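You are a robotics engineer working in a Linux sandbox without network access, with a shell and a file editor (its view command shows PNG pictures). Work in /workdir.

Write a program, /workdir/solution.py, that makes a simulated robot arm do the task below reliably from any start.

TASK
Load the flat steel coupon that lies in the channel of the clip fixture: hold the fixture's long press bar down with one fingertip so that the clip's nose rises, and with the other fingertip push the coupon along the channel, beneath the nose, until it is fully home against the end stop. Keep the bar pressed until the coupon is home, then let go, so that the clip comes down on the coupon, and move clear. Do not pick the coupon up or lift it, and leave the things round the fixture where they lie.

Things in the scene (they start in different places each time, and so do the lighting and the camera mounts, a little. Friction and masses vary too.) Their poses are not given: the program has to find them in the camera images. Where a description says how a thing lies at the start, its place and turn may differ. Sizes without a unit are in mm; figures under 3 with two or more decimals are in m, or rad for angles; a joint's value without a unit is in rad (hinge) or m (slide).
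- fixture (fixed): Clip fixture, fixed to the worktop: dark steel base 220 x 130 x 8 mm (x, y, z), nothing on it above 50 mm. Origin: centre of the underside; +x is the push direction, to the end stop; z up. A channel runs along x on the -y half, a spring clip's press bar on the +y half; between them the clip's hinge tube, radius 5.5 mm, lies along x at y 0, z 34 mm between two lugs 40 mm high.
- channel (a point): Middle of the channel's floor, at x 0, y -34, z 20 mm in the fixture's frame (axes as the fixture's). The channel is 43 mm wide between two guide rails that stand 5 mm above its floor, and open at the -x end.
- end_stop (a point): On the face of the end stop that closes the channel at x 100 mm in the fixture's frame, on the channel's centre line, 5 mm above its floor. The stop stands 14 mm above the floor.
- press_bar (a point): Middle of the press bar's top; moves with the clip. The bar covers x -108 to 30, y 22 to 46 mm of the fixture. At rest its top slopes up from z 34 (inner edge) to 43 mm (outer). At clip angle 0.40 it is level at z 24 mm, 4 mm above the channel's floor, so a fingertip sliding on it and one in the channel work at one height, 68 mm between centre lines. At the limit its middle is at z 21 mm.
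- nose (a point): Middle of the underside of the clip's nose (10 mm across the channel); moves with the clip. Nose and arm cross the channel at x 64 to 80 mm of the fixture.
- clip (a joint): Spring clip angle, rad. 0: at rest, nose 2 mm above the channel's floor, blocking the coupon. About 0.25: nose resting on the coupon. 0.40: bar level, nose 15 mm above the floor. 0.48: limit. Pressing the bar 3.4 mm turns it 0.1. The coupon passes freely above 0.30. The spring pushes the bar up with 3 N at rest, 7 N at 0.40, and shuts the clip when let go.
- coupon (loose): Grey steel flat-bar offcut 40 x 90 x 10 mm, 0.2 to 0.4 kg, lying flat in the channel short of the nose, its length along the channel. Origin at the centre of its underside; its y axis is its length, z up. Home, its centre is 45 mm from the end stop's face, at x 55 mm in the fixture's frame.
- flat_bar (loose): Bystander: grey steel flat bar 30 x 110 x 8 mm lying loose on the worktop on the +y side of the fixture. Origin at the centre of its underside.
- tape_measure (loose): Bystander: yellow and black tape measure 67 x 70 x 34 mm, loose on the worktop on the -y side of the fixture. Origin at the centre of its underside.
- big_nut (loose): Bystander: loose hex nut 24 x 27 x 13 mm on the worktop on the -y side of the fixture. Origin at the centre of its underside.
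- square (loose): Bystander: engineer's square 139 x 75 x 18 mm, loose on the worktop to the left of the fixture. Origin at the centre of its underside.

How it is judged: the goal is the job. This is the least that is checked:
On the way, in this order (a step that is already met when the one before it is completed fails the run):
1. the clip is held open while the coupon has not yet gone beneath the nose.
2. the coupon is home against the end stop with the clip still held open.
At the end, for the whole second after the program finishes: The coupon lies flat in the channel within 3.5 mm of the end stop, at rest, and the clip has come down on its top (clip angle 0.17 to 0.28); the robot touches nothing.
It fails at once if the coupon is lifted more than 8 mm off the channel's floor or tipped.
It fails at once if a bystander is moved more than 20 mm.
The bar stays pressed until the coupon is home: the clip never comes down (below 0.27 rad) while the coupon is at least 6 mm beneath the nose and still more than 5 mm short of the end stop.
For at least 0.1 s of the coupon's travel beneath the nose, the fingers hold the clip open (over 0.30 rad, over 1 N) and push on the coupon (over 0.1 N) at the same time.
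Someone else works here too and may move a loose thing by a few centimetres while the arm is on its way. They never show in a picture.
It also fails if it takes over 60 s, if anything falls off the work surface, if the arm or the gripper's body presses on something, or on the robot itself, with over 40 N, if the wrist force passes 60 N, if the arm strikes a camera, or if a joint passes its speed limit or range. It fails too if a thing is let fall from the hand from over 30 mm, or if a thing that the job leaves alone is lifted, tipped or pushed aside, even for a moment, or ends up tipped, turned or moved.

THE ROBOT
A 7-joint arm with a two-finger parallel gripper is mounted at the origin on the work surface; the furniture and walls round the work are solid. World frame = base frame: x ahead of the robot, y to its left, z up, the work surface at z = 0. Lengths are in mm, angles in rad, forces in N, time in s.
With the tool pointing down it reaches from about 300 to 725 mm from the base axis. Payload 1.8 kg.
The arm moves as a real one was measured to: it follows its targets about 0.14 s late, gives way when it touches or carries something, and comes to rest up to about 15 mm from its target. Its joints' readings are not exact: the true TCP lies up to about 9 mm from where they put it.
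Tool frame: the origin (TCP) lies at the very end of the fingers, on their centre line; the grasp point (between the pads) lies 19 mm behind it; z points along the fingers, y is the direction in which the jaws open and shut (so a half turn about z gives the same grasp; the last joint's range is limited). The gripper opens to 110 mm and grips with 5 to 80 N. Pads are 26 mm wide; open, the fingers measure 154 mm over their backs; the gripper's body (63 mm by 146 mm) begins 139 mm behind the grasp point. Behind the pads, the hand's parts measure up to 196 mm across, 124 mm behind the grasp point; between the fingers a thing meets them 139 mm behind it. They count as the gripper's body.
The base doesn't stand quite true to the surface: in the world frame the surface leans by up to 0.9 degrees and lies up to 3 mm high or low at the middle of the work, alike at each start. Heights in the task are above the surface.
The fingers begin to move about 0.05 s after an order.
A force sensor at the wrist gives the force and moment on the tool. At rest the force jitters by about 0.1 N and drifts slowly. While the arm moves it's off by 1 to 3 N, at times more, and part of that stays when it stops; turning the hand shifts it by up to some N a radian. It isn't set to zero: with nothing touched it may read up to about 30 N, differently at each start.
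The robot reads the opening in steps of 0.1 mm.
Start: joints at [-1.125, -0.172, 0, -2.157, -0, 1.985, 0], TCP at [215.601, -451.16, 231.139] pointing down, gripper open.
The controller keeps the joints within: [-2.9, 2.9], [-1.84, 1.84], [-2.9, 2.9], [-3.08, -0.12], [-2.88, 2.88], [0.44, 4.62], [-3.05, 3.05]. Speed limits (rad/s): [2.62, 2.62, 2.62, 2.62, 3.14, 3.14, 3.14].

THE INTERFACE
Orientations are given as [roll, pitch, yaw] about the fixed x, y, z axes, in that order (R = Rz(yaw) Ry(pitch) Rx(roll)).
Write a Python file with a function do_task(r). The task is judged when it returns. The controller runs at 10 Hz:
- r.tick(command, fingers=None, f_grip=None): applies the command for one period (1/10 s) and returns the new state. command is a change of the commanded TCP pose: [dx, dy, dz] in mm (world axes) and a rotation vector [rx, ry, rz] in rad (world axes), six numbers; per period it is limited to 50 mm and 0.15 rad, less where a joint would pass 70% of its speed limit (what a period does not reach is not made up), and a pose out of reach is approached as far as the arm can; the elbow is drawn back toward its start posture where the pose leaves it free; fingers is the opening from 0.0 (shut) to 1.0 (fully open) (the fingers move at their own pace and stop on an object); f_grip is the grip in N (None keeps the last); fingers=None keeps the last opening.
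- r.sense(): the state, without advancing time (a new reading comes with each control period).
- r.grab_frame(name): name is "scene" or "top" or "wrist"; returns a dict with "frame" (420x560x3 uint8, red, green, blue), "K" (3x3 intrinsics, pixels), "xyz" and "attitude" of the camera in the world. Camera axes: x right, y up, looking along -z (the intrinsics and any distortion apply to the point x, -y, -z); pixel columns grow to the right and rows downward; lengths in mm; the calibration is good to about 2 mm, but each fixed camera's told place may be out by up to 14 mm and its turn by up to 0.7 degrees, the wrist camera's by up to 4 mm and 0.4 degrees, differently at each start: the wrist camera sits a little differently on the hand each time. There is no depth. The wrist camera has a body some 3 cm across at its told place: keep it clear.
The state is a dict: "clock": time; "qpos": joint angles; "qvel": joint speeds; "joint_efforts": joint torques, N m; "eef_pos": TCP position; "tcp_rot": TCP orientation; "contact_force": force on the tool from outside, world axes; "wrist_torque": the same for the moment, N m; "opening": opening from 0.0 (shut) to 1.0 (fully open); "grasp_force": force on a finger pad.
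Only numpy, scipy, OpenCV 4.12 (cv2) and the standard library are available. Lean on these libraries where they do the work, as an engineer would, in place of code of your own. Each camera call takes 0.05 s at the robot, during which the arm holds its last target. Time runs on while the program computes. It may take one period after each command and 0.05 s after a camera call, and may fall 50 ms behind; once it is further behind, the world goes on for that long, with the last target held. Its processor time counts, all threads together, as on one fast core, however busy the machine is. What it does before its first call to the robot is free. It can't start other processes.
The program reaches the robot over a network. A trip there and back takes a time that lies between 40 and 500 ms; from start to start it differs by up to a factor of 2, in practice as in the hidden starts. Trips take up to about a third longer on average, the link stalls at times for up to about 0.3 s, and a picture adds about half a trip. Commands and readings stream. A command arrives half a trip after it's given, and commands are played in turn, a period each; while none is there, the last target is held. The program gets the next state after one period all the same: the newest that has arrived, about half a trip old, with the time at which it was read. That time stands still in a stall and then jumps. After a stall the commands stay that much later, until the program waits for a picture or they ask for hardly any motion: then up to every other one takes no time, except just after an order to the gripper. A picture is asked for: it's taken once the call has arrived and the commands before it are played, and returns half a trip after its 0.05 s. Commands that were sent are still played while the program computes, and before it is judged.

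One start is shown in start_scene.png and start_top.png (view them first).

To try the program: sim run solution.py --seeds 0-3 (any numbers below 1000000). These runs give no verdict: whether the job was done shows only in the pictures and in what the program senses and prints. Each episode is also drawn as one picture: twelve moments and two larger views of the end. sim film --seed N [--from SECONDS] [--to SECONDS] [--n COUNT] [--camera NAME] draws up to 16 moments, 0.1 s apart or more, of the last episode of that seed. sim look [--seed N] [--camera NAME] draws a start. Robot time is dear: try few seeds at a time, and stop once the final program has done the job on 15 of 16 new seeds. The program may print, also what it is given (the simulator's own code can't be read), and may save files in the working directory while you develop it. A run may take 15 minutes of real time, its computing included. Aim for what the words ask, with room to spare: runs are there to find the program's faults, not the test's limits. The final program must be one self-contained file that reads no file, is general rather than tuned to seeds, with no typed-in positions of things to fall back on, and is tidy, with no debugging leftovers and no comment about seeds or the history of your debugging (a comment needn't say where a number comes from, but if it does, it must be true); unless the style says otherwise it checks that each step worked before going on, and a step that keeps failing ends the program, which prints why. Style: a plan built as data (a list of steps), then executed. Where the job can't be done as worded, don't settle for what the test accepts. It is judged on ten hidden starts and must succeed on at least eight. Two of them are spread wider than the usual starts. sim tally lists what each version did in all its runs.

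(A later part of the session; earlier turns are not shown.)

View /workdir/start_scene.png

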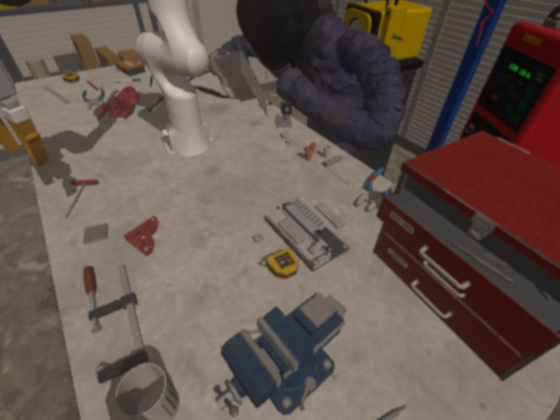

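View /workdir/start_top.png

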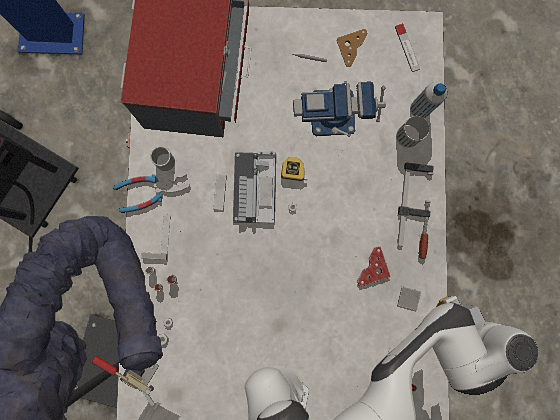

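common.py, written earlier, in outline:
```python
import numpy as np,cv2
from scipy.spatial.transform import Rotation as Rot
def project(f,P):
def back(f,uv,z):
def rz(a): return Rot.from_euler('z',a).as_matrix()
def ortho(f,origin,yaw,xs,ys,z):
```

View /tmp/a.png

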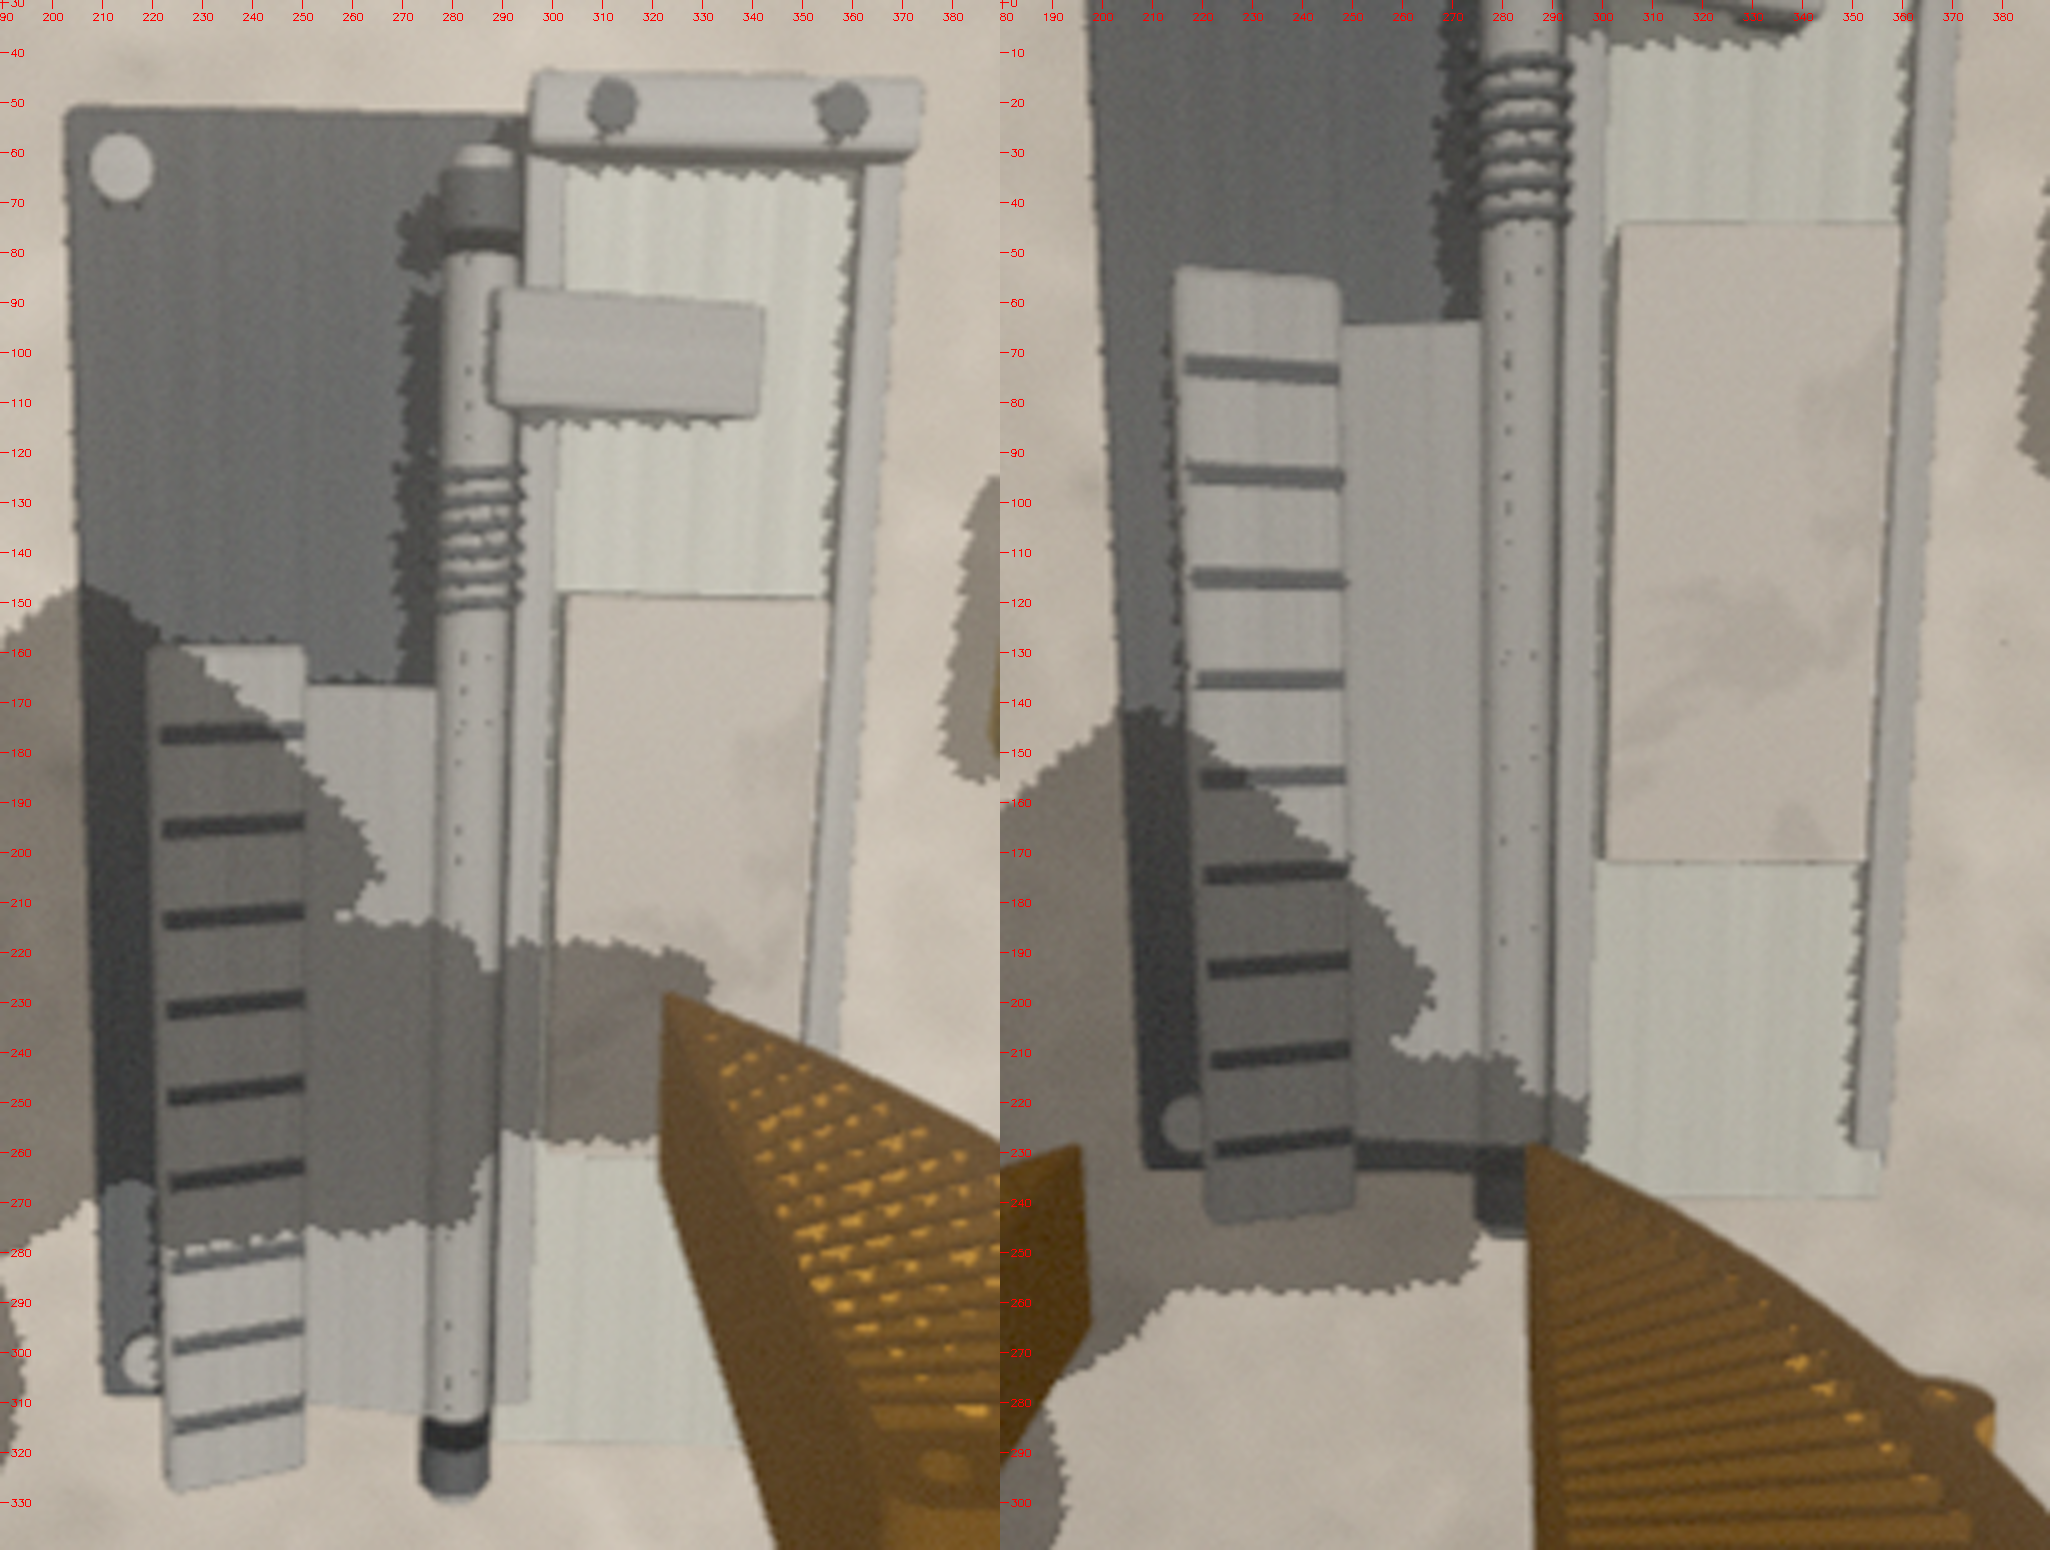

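```bash
cd /workdir; cat > m.py <<'E'
from common import *
import pickle
from scipy.optimize import least_squares
d=pickle.load(open('data/p1_506.pkl','rb')); f,s=d['fr'][4]
P=np.array([(110,65,8),(-110,65,8),(30,46.3,42.7),(30,24.2,33.4),(-108,46.3,42.7),(-108,24.2,33.4),(110,-61,34),(-110,-34,20)],float)[:6]
U=np.array([(202.5,50.5),(210.3,308.3),(219,158.6),(250.5,158.6),(222.5,328.3),(250.5,322.5)])
def T(p): return Rot.from_euler('xyz',p[3:]).as_matrix(),p[:3]
def res(p):
    R,t=T(p); return np.r_[(project(f,P@R.T+t)-U).ravel(),p[3:5]*50]
o=least_squares(res,np.r_[d['o'],0,0,d['yaw']]); print(o.x,o.fun.round(1)); R,t=T(o.x)
def bk(uv,z):
    Rc=Rot.from_euler('xyz',f['attitude']).as_matrix()
    dd=R.T@Rc@(np.linalg.solve(f['K'],[*uv,1])*[1,-1,-1]); c=R.T@(f['xyz']-t)
    return (c+dd*(z-c[2])/dd[2]).round(1)
for v in [176,194.5,212.7,230.5,247.7,264.5,281,297,312.6]: print('stripe',bk((236,v),38))
for n,uv,z in [('screw',(213.7,63),10),('s1',(312,50.3),35),('s2',(358,51.3),35),('stop',(296,43.5),34),('stop',(374,45),34),('stop',(296,59),34),('stop',(373,60),34),('plate',(262,166.5),30),('nose',(289,87),40),('nose',(342,90.5),30),('nose',(341,112.5),30),('nose',(289,110.5),40),('coupon',(303,148),30),('coupon',(355,149),30),('couponrear',(310,261),30),('floorend',(310,318),20),('tube',(277.5,110),34),('rail',(301,140),25),('rail',(357,140),25),('rail',(364,140),25),('lug',(280,313.5),39)]: print(n,bk(uv,z))
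Rt=Rot.from_euler('xyz',s['tcp_rot'])
for k in (4,3):
  f,s=d['fr'][k];Rt=Rot.from_euler('xyz',s['tcp_rot'])
  for x in (13,-13):
    for y in(-1,1): print(k,x,y,project(f,s['eef_pos']+Rt.apply([x,y*55*s['opening'],0])))
E
python m.py
```

```text
[ 5.20094593e+02  3.12908532e+01  2.81931800e+00 -1.22883479e-02
 -1.25770484e-02  4.05776310e-01] [-0.3  0.3 -0.6 -0.   0.2 -0.1  0.3 -0.3  0.1 -0.2  0.2  0.3 -0.6 -0.6]
stripe [16.9 34.8 38. ]
stripe [ 2.8 35.  38. ]
stripe [-11.4  35.1  38. ]
stripe [-25.7  35.2  38. ]
stripe [-39.8  35.4  38. ]
stripe [-53.9  35.5  38. ]
stripe [-68.1  35.6  38. ]
stripe [-82.2  35.7  38. ]
stripe [-96.3  35.9  38. ]
screw [101.   55.8  10. ]
s1 [105.7 -18.7  35. ]
s2 [105.6 -50.6  35. ]
stop [110.2  -7.4  34. ]
stop [110.  -61.6  34. ]
stop [100.1  -7.7  34. ]
stop [100.3 -61.7  34. ]
plate [23.7 16.  30. ]
nose [80.6 -3.3 40. ]
nose [ 80.1 -41.8  30. ]
nose [ 64.7 -42.1  30. ]
nose [64.8 -3.7 40. ]
coupon [ 38.4 -15.   30. ]
coupon [ 38.5 -54.2  30. ]
couponrear [-52.3 -23.9  30. ]
floorend [-109.6  -26.8   20. ]
tube [65.3  4.7 34. ]
rail [ 44.2 -13.4  25. ]
rail [ 45.1 -56.2  25. ]
rail [ 45.2 -61.5  25. ]
lug [-95.2  -0.5  39. ]
4 13 -1 [163.27664718 223.91356775]
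4 13 1 [325.04817286 223.8744282 ]
4 -13 -1 [166.1741461  259.93663719]
4 -13 1 [323.9791016  259.90856879]
3 13 -1 [200.07485114 223.93185366]
3 13 1 [288.3463935  223.90107882]
3 -13 -1 [202.07414549 259.9572373 ]
3 -13 1 [288.18112661 259.93257474]
```

```bash
cd /workdir; cat > vis.py <<'E'
"""Load the coupon into the clip fixture: one fingertip holds the press bar down, the other pushes."""
from dataclasses import dataclass

import cv2
import numpy as np
from scipy.ndimage import gaussian_filter1d, map_coordinates
from scipy.optimize import least_squares
from scipy.spatial.transform import Rotation

# Fixture, in its own frame (mm, rad).
HINGE = np.array([0.0, 0.0, 34.0])
CLIP_LEVEL = 0.40
CHANNEL_Y = -34.0
COUPON_TOP_Z = 30.0
COUPON_LENGTH = 90.0
HOME_REAR_X = 10.0
BAR_LIMIT_Z = 21.0

# Hand (mm).
FULL_OPENING = 110.0
PAD_HALF_WIDTH = 13.0


class StepFailed(Exception):
    """A step's check did not pass."""


@dataclass
class Pose:
    """A rigid frame: position in mm and rotation."""
    pos: np.ndarray
    rot: Rotation

    def to_world(self, points):
        return np.asarray(points, float) @ self.rot.as_matrix().T + self.pos

    def to_local(self, points):
        return (np.asarray(points, float) - self.pos) @ self.rot.as_matrix()

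    def moved(self, shift, turn=(0, 0, 0)):
        """This frame shifted and turned along its own axes."""
        return Pose(self.to_world(shift), self.rot * Rotation.from_rotvec(turn))


def tcp_pose(state):
    return Pose(np.array(state["eef_pos"], float), Rotation.from_euler("xyz", state["tcp_rot"]))


# ---------------------------------------------------------------- vision

class View:
    """A picture together with its camera."""

    def __init__(self, shot):
        self.rgb = shot["frame"].astype(np.float32)
        self.K = np.array(shot["K"], float)
        self.camera = Pose(np.array(shot["xyz"], float), Rotation.from_euler("xyz", shot["attitude"]))

    def project(self, points):
        ray = (self.camera.to_local(points) * [1, -1, -1]) @ self.K.T
        return ray[..., :2] / ray[..., 2:]

    def rectify(self, frame, xs, ys, z):
        """The picture resampled on a level grid of `frame`: rows follow ys, columns xs."""
        x, y = np.meshgrid(xs, ys)
        uv = self.project(frame.to_world(np.dstack([x, y, np.full(x.shape, z)]))).astype(np.float32)
        return cv2.remap(self.rgb, uv, None, cv2.INTER_LINEAR, borderMode=cv2.BORDER_REPLICATE)

    def log_brightness(self):
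        return np.log(self.rgb.mean(axis=2) + 10)

    def orangeness(self):
        return (self.rgb[..., 0] - self.rgb[..., 2]) / (self.rgb.sum(axis=2) + 10)


def line_edge(start, end, bright, spacing=3.0):
    """Edge samples, shape (n, 3, 3): the point, a step along the edge, a step to its bright side."""
    start, end = np.array(start, float), np.array(end, float)
    length = np.linalg.norm(end - start)
    points = np.linspace(start, end, int(length / spacing) + 2)
    return np.stack([points, points + (end - start) / length, points + bright], axis=1)


def disc_edge(centre, radius, is_bright):
    """Edge samples round a level disc."""
    angle = np.linspace(0, 2 * np.pi, 14, endpoint=False)
    outward = np.column_stack([np.cos(angle), np.sin(angle), 0 * angle])
    points = np.array(centre) + radius * outward
    return np.stack([points, points + np.cross([0, 0, 1], outward),
                     points + (-outward if is_bright else outward)], axis=1)


BASE_EDGES = np.concatenate([
    line_edge((-106, 65, 8), (106, 65, 8), (0, -0 + 1, 0), 6),
    line_edge((110, 6, 8), (110, 62, 8), (1, 0, 0)),
    disc_edge((101, 56, 10), 5.0, True),
    disc_edge((105.3, -18.3, 35), 3.2, False),
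    disc_edge((105.3, -50.3, 35), 3.2, False),
    line_edge((27, 5.5, 34), (40, 5.5, 34), (0, -1, 0)),
    line_edge((64, 5.5, 34), (84, 5.5, 34), (0, -1, 0)),
])
LEVEL_BAR_EDGES = np.concatenate(
    [line_edge((-95, 46, 24), (28, 46, 24), (0, -1, 0), 4),
     line_edge((30, 24, 24), (30, 44, 24), (-1, 0, 0))]
    + [line_edge((x + side * 1.2, 26, 24), (x + side * 1.2, 42, 24), (side, 0, 0), 5)
       for x in np.linspace(-96, 17, 9) for side in (-1, 1)])


def fixture_edges(clip_angle):
    """The fixture's high-contrast edges, with the press bar turned to the clip angle."""
    hinge = Pose(HINGE, Rotation.from_rotvec([CLIP_LEVEL - clip_angle, 0, 0]))
    return np.concatenate([BASE_EDGES, hinge.to_world(LEVEL_BAR_EDGES - HINGE)])


def edge_pixels(view, edges):
    """Where the edge samples lie in the picture, and their unit normals towards the bright side."""
    point, along, bright = view.project(edges).transpose(1, 0, 2)
    normal = (along - point)[:, ::-1] * [1, -1]
    normal *= np.sign(np.sum(normal * (bright - point), axis=1, keepdims=True))
    return point, normal / np.linalg.norm(normal, axis=1, keepdims=True)


def fit_edges(view, image, model, spread, reaches, min_step):
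    """Fit the parameters of `model` (parameters -> edge samples in the world) to the image's edges.

    The parameters start at zero and are expected within `spread`. Returns them, and the share of
    the samples that end within a pixel of an edge.
    """
    params = np.zeros(len(spread))
    for reach in reaches:
        point, normal = edge_pixels(view, model(params))
        offsets = np.arange(-reach - 1, reach + 1.01, 0.25)
        uv = point[:, None] + offsets[:, None] * normal[:, None]
        profile = map_coordinates(image, [uv[..., 1], uv[..., 0]], order=1, mode="nearest")
        slope = 4 * gaussian_filter1d(profile, 2.5, axis=1, order=1, mode="nearest")
        best = slope.argmax(axis=1)
        seen = (slope.max(axis=1) > min_step) & (np.abs(offsets[best]) <= reach)
        found = point + offsets[best, None] * normal

        def misses(p):
            return np.sum((view.project(model(p)[:, 0]) - found) * normal, axis=1)[seen]

        params = least_squares(lambda p: np.r_[misses(p), 0.5 * p / spread], params, x_scale=spread,
                               loss="cauchy", f_scale=max(0.5, reach / 4), max_nfev=12).x
    return params, np.sum(np.abs(misses(params)) < 1) / len(seen)


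def find_fixture(view):
    """Rough pose of the fixture anywhere within reach, from its light and dark areas seen from above."""
    cell = 4.0
    xs, ys = np.arange(-128, 129, cell), np.arange(-84, 85, cell)
    x, y = np.meshgrid(xs, ys)
    template = np.ones(x.shape, np.float32)
    for x0, x1, y0, y1, shade in [(-110, 110, -65, 65, 0.35), (-110, 110, -61, -7, 0.95),
                                  (-98, 30, -7, 22, 0.8), (-108, 30, 22, 46, 0.7)]:
        template[(x >= x0) & (x <= x1) & (y >= y0) & (y <= y1)] = shade
    template = cv2.GaussianBlur(template, (0, 0), 0.8)

    grid = np.arange(-460, 461, cell)
    bench = Pose(np.array([510.0, 0.0, 0.0]), Rotation.identity())
    plan_view = cv2.GaussianBlur(view.rectify(bench, grid, grid, 15).max(axis=2), (0, 0), 0.8)
    middle = (len(grid) - 1) / 2
    matches = []
    for degrees in range(-180, 180, 3):
        turned = cv2.warpAffine(plan_view, cv2.getRotationMatrix2D((middle, middle), degrees, 1),
                                plan_view.shape, borderMode=cv2.BORDER_REPLICATE)
        _, score, _, (col, row) = cv2.minMaxLoc(cv2.matchTemplate(turned, template, cv2.TM_CCOEFF_NORMED))
        matches.append((score, degrees, grid[col] - xs[0], grid[row] - ys[0]))
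    score, degrees, dx, dy = max(matches)
    return bench.moved((0, 0, 0), (0, 0, np.radians(degrees))).moved((dx, dy, 0)), score


def calibrate_on_fingers(view, tcp, opening):
    """Shift the wrist camera's told place until the fingertips appear where the hand has them."""
    w = PAD_HALF_WIDTH
    edges = []
    for side in (-1, 1):
        y = side * opening / 2
        edges.append(line_edge((2 - w, y, 0), (w - 3, y, 0), (0, side, 0), 1.5))
        edges.append(line_edge((-w, y, -4), (-w, y, -40), (1, 0, 0), 2.5))
    edges = tcp.to_world(np.concatenate(edges))
    shift, share = fit_edges(view, view.orangeness(), lambda p: edges - p, np.full(3, 4.0), (10, 5, 2), 0.025)
    view.camera.pos += shift
    return share


def snap_to_edges(view, guess):
    """Search round a rough pose for the shift and turn at which most of the fixture's edges match."""
    reach = 45
    image = cv2.GaussianBlur(view.log_brightness(), (0, 0), 1.0)
    gradient = np.dstack([cv2.Sobel(image, -1, 1, 0), cv2.Sobel(image, -1, 0, 1)]) / 8
    gradient /= np.linalg.norm(gradient, axis=2, keepdims=True) + 0.03
    gradient = np.pad(gradient, ((reach, reach), (reach, reach), (0, 0)))
    size, edges, matches = 2 * reach + 1, fixture_edges(0), []
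    for dz in (-8, 0, 8):
        for turn in np.radians(np.arange(-6, 6.1, 1.5)):
            pose = guess.moved((0, 0, dz), (0, 0, turn))
            points, normals = edge_pixels(view, pose.to_world(edges))
            votes = np.zeros((size, size), np.float32)
            for (u, v), normal in zip(np.rint(points).astype(int), normals.astype(np.float32)):
                if 0 <= v < image.shape[0] and 0 <= u < image.shape[1]:
                    window = gradient[v:v + size, u:u + size]
                    votes += window[..., 0] * normal[0] + window[..., 1] * normal[1]
            _, score, _, peak = cv2.minMaxLoc(votes)
            matches.append((score, pose, points + np.array(peak) - reach))
    _, pose, pixels = max(matches, key=lambda match: match[0])
    shift = least_squares(
        lambda p: (view.project(pose.moved(p).to_world(edges[:, 0])) - pixels).ravel(), np.zeros(3)).x
    return pose.moved(shift)


def fit_fixture(view, guess):
    """Exact pose of the fixture, with its clip at rest, in a wrist picture."""
    start, edges = snap_to_edges(view, guess), fixture_edges(0)
    params, share = fit_edges(view, view.log_brightness(), lambda p: start.moved(p[:3], p[3:]).to_world(edges),
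                              np.array([10, 10, 10, 0.01, 0.01, 0.05]), (4, 3, 2, 1.5), 0.03)
    return start.moved(params[:3], params[3:]), share
E
sed -i 's/(0, -0 + 1, 0)/(0, 1, 0)/' vis.py
cat > t1.py <<'E'
from vis import *
import pickle,time
d=pickle.load(open('data/p1_506.pkl','rb'))
g,sc=find_fixture(View(d['top'])); print(g.pos,g.rot.as_euler('xyz'),sc)
ims=[]
for f,s in d['fr']:
    t=time.process_time()
    v=View(f); tcp=tcp_pose(s); sh=calibrate_on_fingers(v,tcp,110*s['opening'])
    print('cal',sh,tcp.rot.inv().apply(v.camera.pos-f['xyz']).round(2))
    p,sh=fit_fixture(v,g); print('  ',p.pos.round(2),p.rot.as_euler('xyz').round(4),sh,time.process_time()-t)
    a=cv2.resize(f['frame'][...,::-1],None,fx=4,fy=4,interpolation=cv2.INTER_CUBIC)
    pts=list(p.to_world(fixture_edges(0)[:,0]))+[tcp.to_world((x,y*55*s['opening'],z)) for x in (-13,13) for y in (-1,1) for z in range(0,-70,-5)]
    for u in v.project(np.array(pts)): cv2.circle(a,tuple(np.rint((u+.5)*4-.5).astype(int)),2,(0,0,255),-1)
    ims.append(a[:1500,400:1560])
cv2.imwrite('/tmp/a.png',np.hstack([ims[1],ims[4]]))
E
python t1.py
```

View /tmp/a.png

```text
[505.09336845  50.35796826   0.        ] [0.         0.         0.41887902] 0.9223464727401733
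cal 1.0 [1.71 2.08 3.98]
   [522.73  30.06  -0.7 ] [-0.0191 -0.015   0.4037] 0.9300411522633745 0.15851946999999988
cal 1.0 [1.74 2.12 4.03]
   [522.77  29.95  -1.05] [-0.0139 -0.0153  0.4025] 0.897119341563786 0.1518400499999999
cal 1.0 [1.69 2.1  4.48]
   [522.7   30.    -1.62] [-0.013  -0.014   0.4031] 0.9053497942386831 0.14809041900000008
cal 1.0 [1.65 2.08 4.35]
   [523.74  29.55   1.13] [-0.0168 -0.0446  0.3966] 0.720164609053498 0.13070168999999998
cal 1.0 [1.83 2.11 3.9 ]
   [ 5.2272e+02  2.9840e+01 -8.0000e-02] [-0.0189 -0.0154  0.405 ] 0.934156378600823 0.15668528999999998
```

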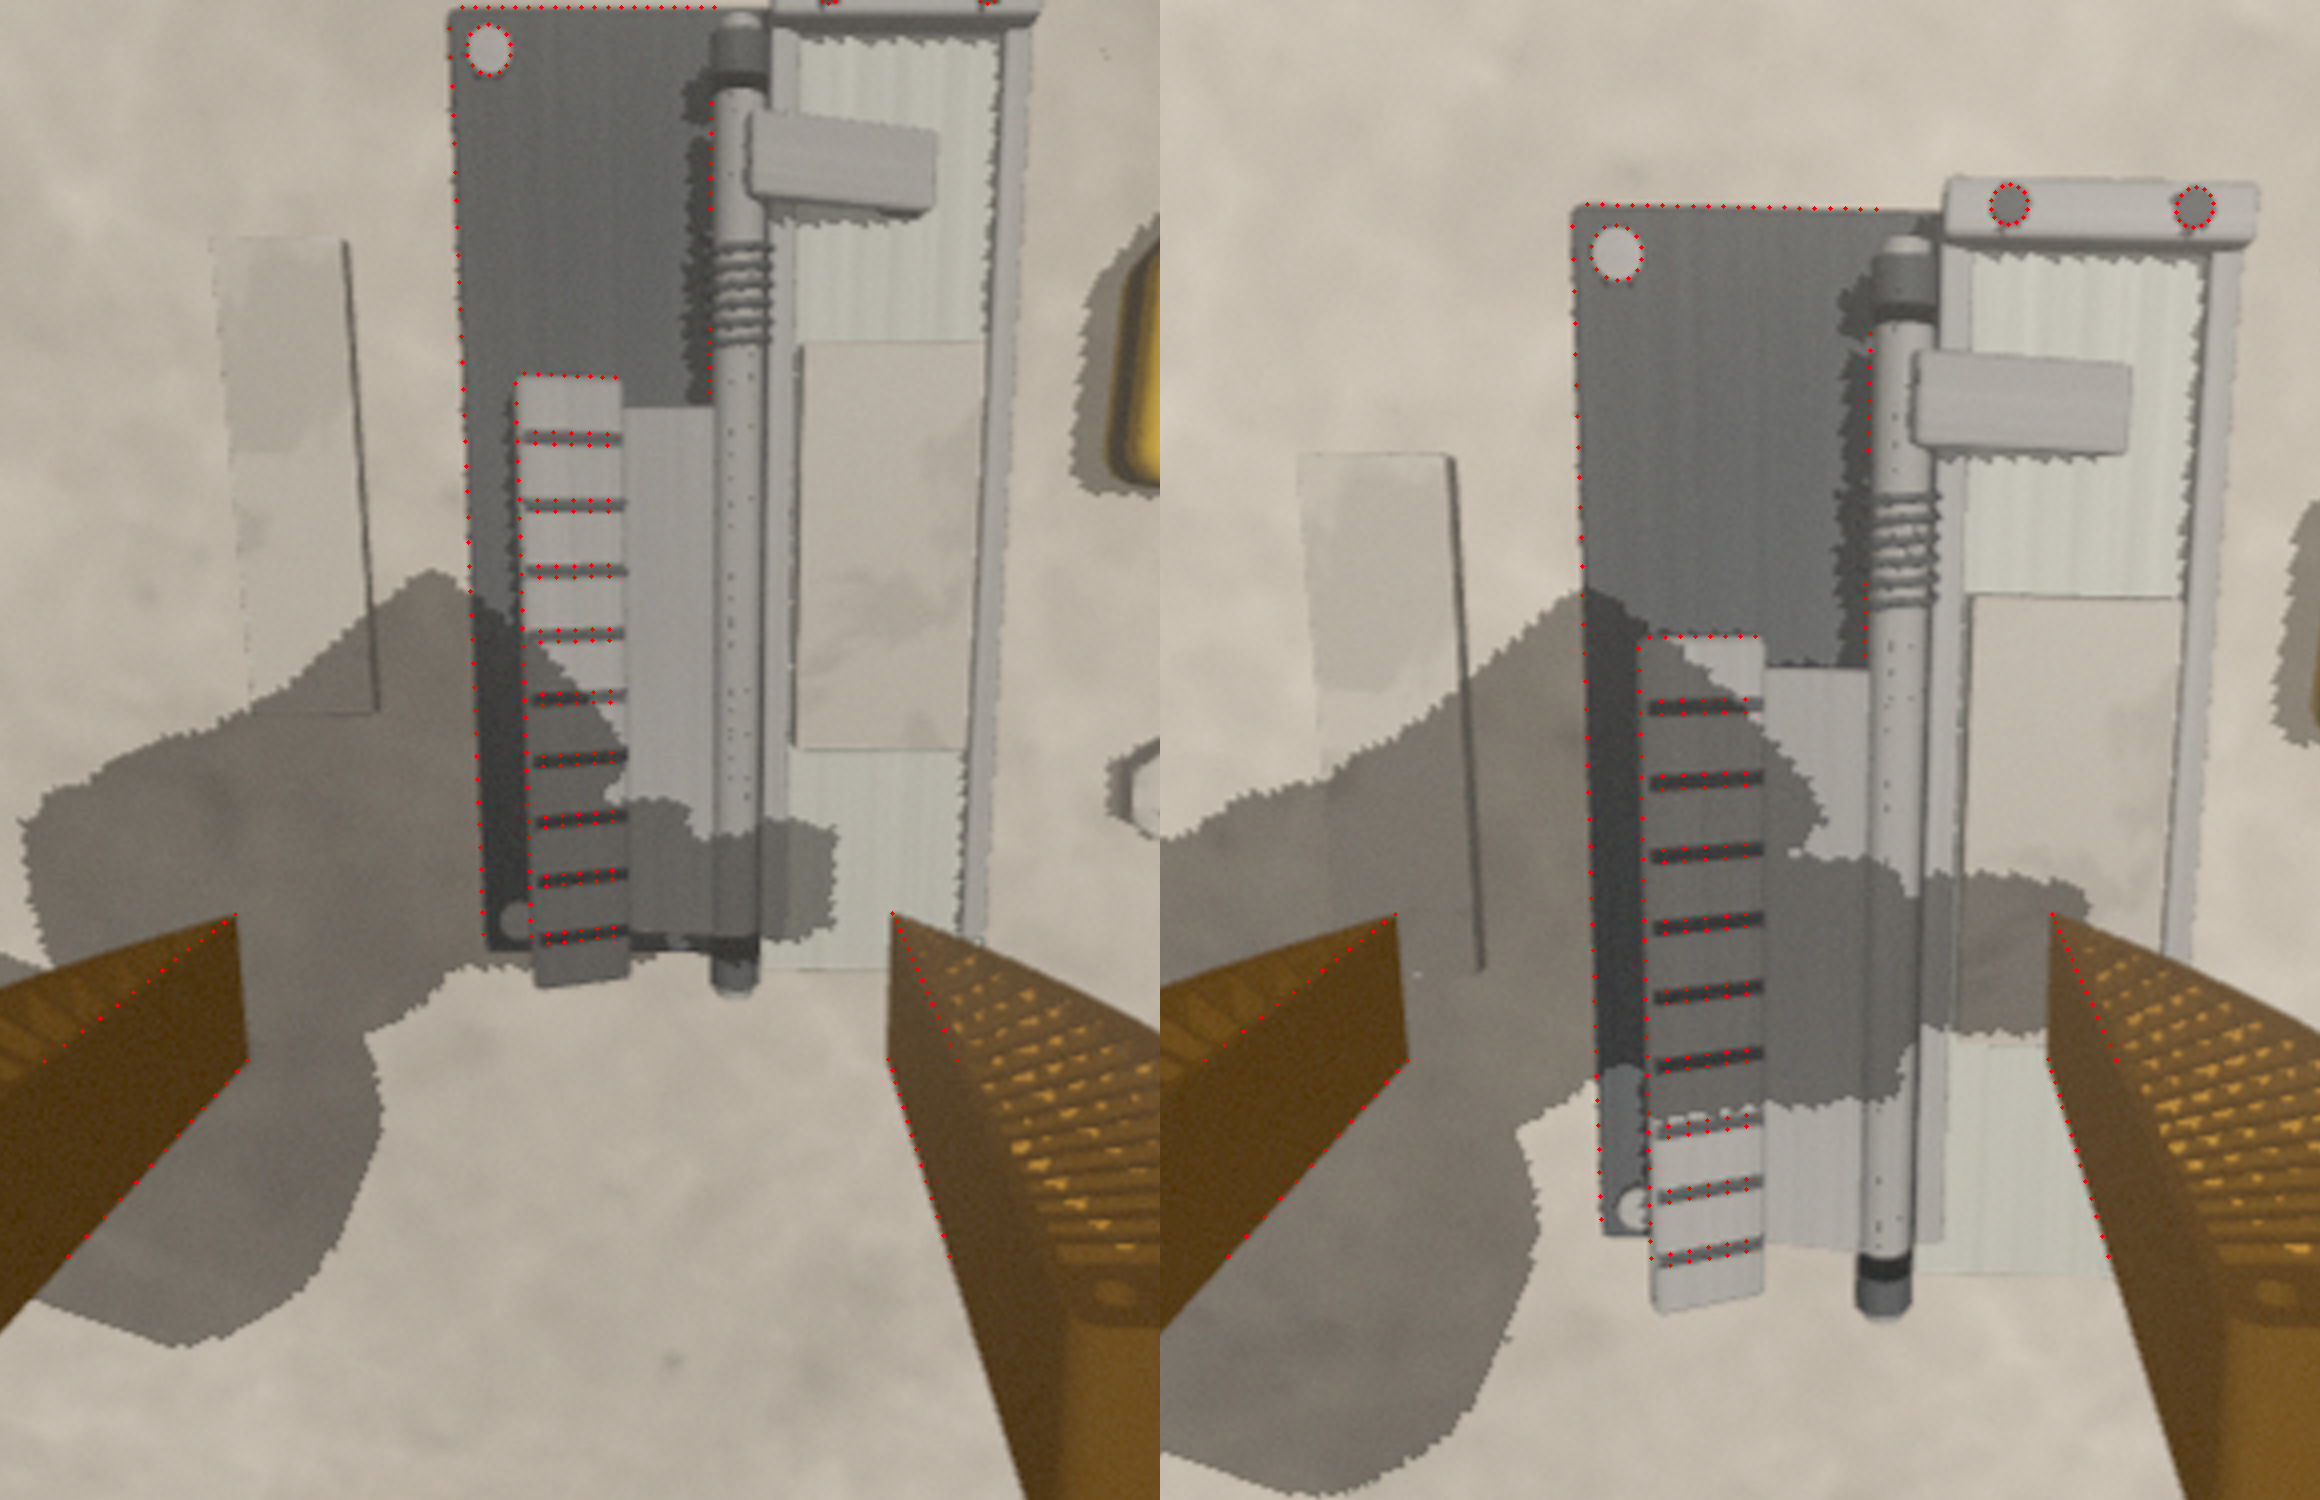

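```bash
cd /workdir; python - <<'E'
import re
s=open('vis.py').read()
s=s.replace('''        return (self.rgb[..., 0] - self.rgb[..., 2]) / (self.rgb.sum(axis=2) + 10)''','''        """Red less blue, balanced so that greys give zero under the present light."""
        red, blue = self.rgb[..., 0], self.rgb[..., 2]
        return (red - blue * np.median(red / (blue + 1))) / 255''').replace("(10, 5, 2), 0.025","(10, 5, 2), 0.015")
open('vis.py','w').write(s)
E
python t1.py; python -c "
import pickle,numpy as np
np.set_printoptions(precision=2,suppress=True)
d=pickle.load(open('data/p1_506.pkl','rb'))
for i,(c,s) in enumerate(d['log']): print(i,round(s['clock'],2),c,s['eef_pos'],s['contact_force'],np.abs(s['qvel']).max().round(3))
" | sed -n '1,8p;26,64p;76,100p'
```

```text
[505.09336845  50.35796826   0.        ] [0.         0.         0.41887902] 0.9223464727401733
cal 1.0 [2.02 2.22 3.28]
   [523.07  30.04  -0.  ] [-0.0191 -0.0149  0.4037] 0.9300411522633745 0.1499905899999998
cal 1.0 [2.01 2.23 3.34]
   [ 5.2308e+02  2.9990e+01 -4.7000e-01] [-0.0132 -0.0159  0.4025] 0.8683127572016461 0.15438989999999997
cal 1.0 [2.01 2.22 3.61]
   [523.06  30.    -0.74] [-0.0134 -0.014   0.4032] 0.9053497942386831 0.15689295000000003
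cal 1.0 [2.03 2.2  3.42]
   [524.15  29.59   2.01] [-0.0168 -0.0447  0.3965] 0.720164609053498 0.13508068900000003
cal 1.0 [2.05 2.2  3.34]
   [5.2297e+02 2.9830e+01 5.0000e-01] [-0.0188 -0.0152  0.4051] 0.9300411522633745 0.15325513000000002
0 0.33 [ 216.6  -449.15  231.14] [ 215.58 -451.1   231.27] [ 0.73 -4.58 -2.13] 0.002
1 0.42 [ 219.56 -443.5   230.78] [ 215.58 -451.1   231.26] [ 0.91 -4.19 -2.15] 0.002
2 0.53 [ 224.3  -434.45  230.2 ] [ 215.6  -451.08  231.27] [ 0.32 -4.21 -2.02] 0.005
3 0.63 [ 230.66 -422.28  229.41] [ 216.27 -450.51  231.01] [ 0.07 -4.59 -2.27] 0.034
4 0.72 [ 238.49 -407.31  228.45] [ 218.58 -448.18  229.81] [-0.18 -4.96 -3.29] 0.066
5 0.83 [ 247.64 -389.82  227.32] [ 224.   -442.01  227.15] [-0.63 -5.24 -1.83] 0.116
6 0.93 [ 257.95 -370.1   226.05] [ 230.33 -433.15  224.88] [-0.57 -5.14 -3.13] 0.184
7 1.03 [ 269.27 -348.47  224.66] [ 239.27 -418.66  223.16] [-0.43 -5.95 -0.8 ] 0.257
25 2.83 [468.6   32.54 200.13] [441.28  -3.99 201.96] [ 0.83 -3.39 -1.19] 0.288
26 2.92 [469.62  34.49 200.  ] [448.37   9.99 200.81] [ 0.34 -3.54 -2.09] 0.267
27 3.02 [469.62  34.49 200.  ] [455.05  23.23 199.54] [ 1.31 -3.83 -1.98] 0.218
28 3.12 [469.62  34.49 200.  ] [459.45  31.42 198.48] [ 1.22 -3.43 -1.36] 0.159
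29 3.23 [469.62  34.49 200.  ] [462.06  36.1  197.68] [ 1.82 -2.7  -2.58] 0.121
30 3.33 [469.62  34.49 200.  ] [463.31  37.5  197.31] [ 0.77 -3.08 -2.4 ] 0.112
31 3.41 [469.62  34.49 200.  ] [463.62  37.09 197.33] [ 1.13 -3.47 -1.82] 0.119
32 3.52 [469.62  34.49 200.  ] [463.75  36.03 197.68] [ 0.36 -3.36 -2.05] 0.114
33 3.62 [469.62  34.49 200.  ] [463.85  35.58 198.08] [ 1.   -3.39 -2.36] 0.109
34 3.73 [469.62  34.49 200.  ] [463.88  35.56 198.38] [ 0.84 -3.25 -2.2 ] 0.106
35 3.83 [469.62  34.49 200.  ] [463.85  35.7  198.48] [ 0.92 -3.17 -2.35] 0.108
36 3.92 [469.62  34.49 200.  ] [463.8   35.8  198.48] [ 0.64 -2.92 -2.22] 0.1
37 4.01 [469.62  34.49 200.  ] [463.74  35.84 198.43] [ 0.68 -2.9  -2.3 ] 0.098
38 4.13 [469.62  34.49 200.  ] [463.67  35.83 198.35] [ 0.87 -3.18 -2.22] 0.09
39 4.58 [462.51  31.33 181.85] [463.52  35.93 198.24] [ 1.07 -3.28 -2.05] 0.013
40 4.68 [449.32  25.45 148.15] [463.49  35.97 198.19] [ 0.9  -3.06 -2.21] 0.002
41 4.78 [442.21  22.29 130.  ] [463.93  35.79 197.23] [ 1.09 -3.23 -0.78] 0.13
42 4.88 [442.21  22.29 130.  ] [464.2   34.19 188.71] [ 1.99 -3.26  1.13] 0.507
43 4.98 [442.21  22.29 130.  ] [459.46  30.1  166.96] [ 0.38 -4.6   0.59] 0.666
44 5.08 [442.21  22.29 130.  ] [450.11  26.02 143.7 ] [-0.56 -3.18 -3.99] 0.489
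45 5.19 [442.21  22.29 130.  ] [440.38  23.55 126.32] [ 0.25 -3.91 -3.13] 0.154
46 5.29 [442.21  22.29 130.  ] [438.51  23.58 123.69] [ 0.64 -3.51 -2.27] 0.068
47 5.39 [442.21  22.29 130.  ] [439.58  24.25 124.06] [ 0.67 -3.35 -2.37] 0.068
48 5.47 [442.21  22.29 130.  ] [439.94  24.61 124.23] [ 0.73 -3.35 -1.96] 0.062
49 5.59 [442.21  22.29 130.  ] [440.05  24.73 124.35] [ 0.96 -3.24 -2.03] 0.056
50 5.68 [442.21  22.29 130.  ] [440.08  24.65 124.43] [ 0.81 -3.4  -2.05] 0.054
51 5.79 [442.21  22.29 130.  ] [440.11  24.53 124.52] [ 0.74 -3.47 -2.17] 0.05
52 5.89 [442.21  22.29 130.  ] [440.14  24.45 124.6 ] [ 0.63 -3.37 -2.14] 0.05
53 5.98 [442.21  22.29 130.  ] [440.17  24.43 124.67] [ 0.5  -3.52 -1.94] 0.052
54 6.45 [442.21  22.29 130.  ] [440.23  24.47 124.89] [ 0.67 -3.4  -2.07] 0.006
55 6.54 [442.21  22.29 130.  ] [440.23  24.48 124.89] [ 0.5  -3.3  -1.99] 0.003
56 6.63 [442.21  22.29 130.  ] [440.23  24.46 124.89] [ 0.71 -3.25 -1.99] 0.015
57 6.74 [442.21  22.29 130.  ] [440.24  24.42 124.92] [ 0.69 -3.41 -1.86] 0.029
58 6.85 [442.21  22.29 130.  ] [440.26  24.37 124.96] [ 0.73 -3.2  -1.95] 0.035
59 6.95 [442.21  22.29 130.  ] [440.27  24.34 125.01] [ 0.68 -3.14 -2.02] 0.037
60 7.04 [442.21  22.29 130.  ] [440.29  24.32 125.05] [ 0.83 -3.2  -1.99] 0.036
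61 7.14 [442.21  22.29 130.  ] [440.29  24.3  125.09] [ 0.86 -3.31 -1.92] 0.038
62 7.24 [442.21  22.29 130.  ] [440.31  24.29 125.13] [ 0.86 -3.36 -2.2 ] 0.038
63 7.35 [442.21  22.29 130.  ] [440.32  24.27 125.17] [ 0.58 -3.56 -2.01] 0.034
75 8.91 [423.94  14.15  75.  ] [422.44  15.13  75.79] [-1.04 -3.97 -4.83] 0.155
76 8.97 [423.94  14.15  75.  ] [420.61  14.88  72.3 ] [ 0.17 -3.9  -3.42] 0.063
77 9.11 [423.94  14.15  75.  ] [420.95  15.28  71.45] [ 1.   -3.7  -1.86] 0.024
78 9.2 [423.94  14.15  75.  ] [421.37  15.62  71.56] [ 1.07 -3.27 -1.82] 0.022
79 9.28 [423.94  14.15  75.  ] [421.46  15.78  71.59] [ 1.06 -3.18 -1.85] 0.017
80 9.41 [423.94  14.15  75.  ] [421.48  15.79  71.6 ] [ 0.92 -3.19 -1.73] 0.017
81 9.5 [423.94  14.15  75.  ] [421.48  15.74  71.61] [ 0.93 -3.23 -2.02] 0.014
82 9.61 [423.94  14.15  75.  ] [421.49  15.68  71.62] [ 0.84 -3.26 -1.86] 0.015
83 9.7 [423.94  14.15  75.  ] [421.49  15.66  71.62] [ 0.87 -3.32 -1.75] 0.016
84 10.14 [440.52  21.53  75.  ] [421.49  15.68  71.64] [ 0.87 -3.46 -1.87] 0.004
85 10.25 [471.31  35.24  75.  ] [421.49  15.69  71.64] [ 0.87 -3.44 -1.9 ] 0.003
86 10.36 [487.89  42.62  75.  ] [423.06  16.45  72.45] [ 0.3  -4.06 -2.03] 0.084
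87 10.43 [487.89  42.62  75.  ] [428.81  18.9   74.84] [-1.33 -4.3  -1.4 ] 0.288
88 10.56 [487.89  42.62  75.  ] [452.52  28.35  81.05] [-0.01 -5.21 -2.99] 0.616
89 10.62 [487.89  42.62  75.  ] [465.07  34.08  82.72] [ 2.98 -3.26 -1.86] 0.607
90 10.76 [487.89  42.62  75.  ] [483.6   43.55  79.45] [ 1.4  -1.94 -2.45] 0.328
91 10.86 [487.89  42.62  75.  ] [486.91  44.92  74.56] [ 1.12 -2.9  -1.86] 0.166
92 10.95 [487.89  42.62  75.  ] [486.76  45.    71.62] [ 1.36 -2.9  -1.87] 0.047
93 11.05 [487.89  42.62  75.  ] [486.33  44.94  70.96] [ 0.64 -3.15 -1.69] 0.007
94 11.15 [487.89  42.62  75.  ] [486.52  44.94  71.09] [ 0.98 -3.27 -2.2 ] 0.004
95 11.26 [487.89  42.62  75.  ] [486.6   44.94  71.14] [ 1.02 -3.22 -1.8 ] 0.004
96 11.34 [487.89  42.62  75.  ] [486.62  44.88  71.15] [ 0.76 -3.23 -2.06] 0.003
97 11.46 [487.89  42.62  75.  ] [486.63  44.65  71.15] [ 0.96 -3.32 -1.89] 0.009
98 11.55 [487.89  42.62  75.  ] [486.64  44.48  71.15] [ 1.07 -3.35 -1.78] 0.013
```

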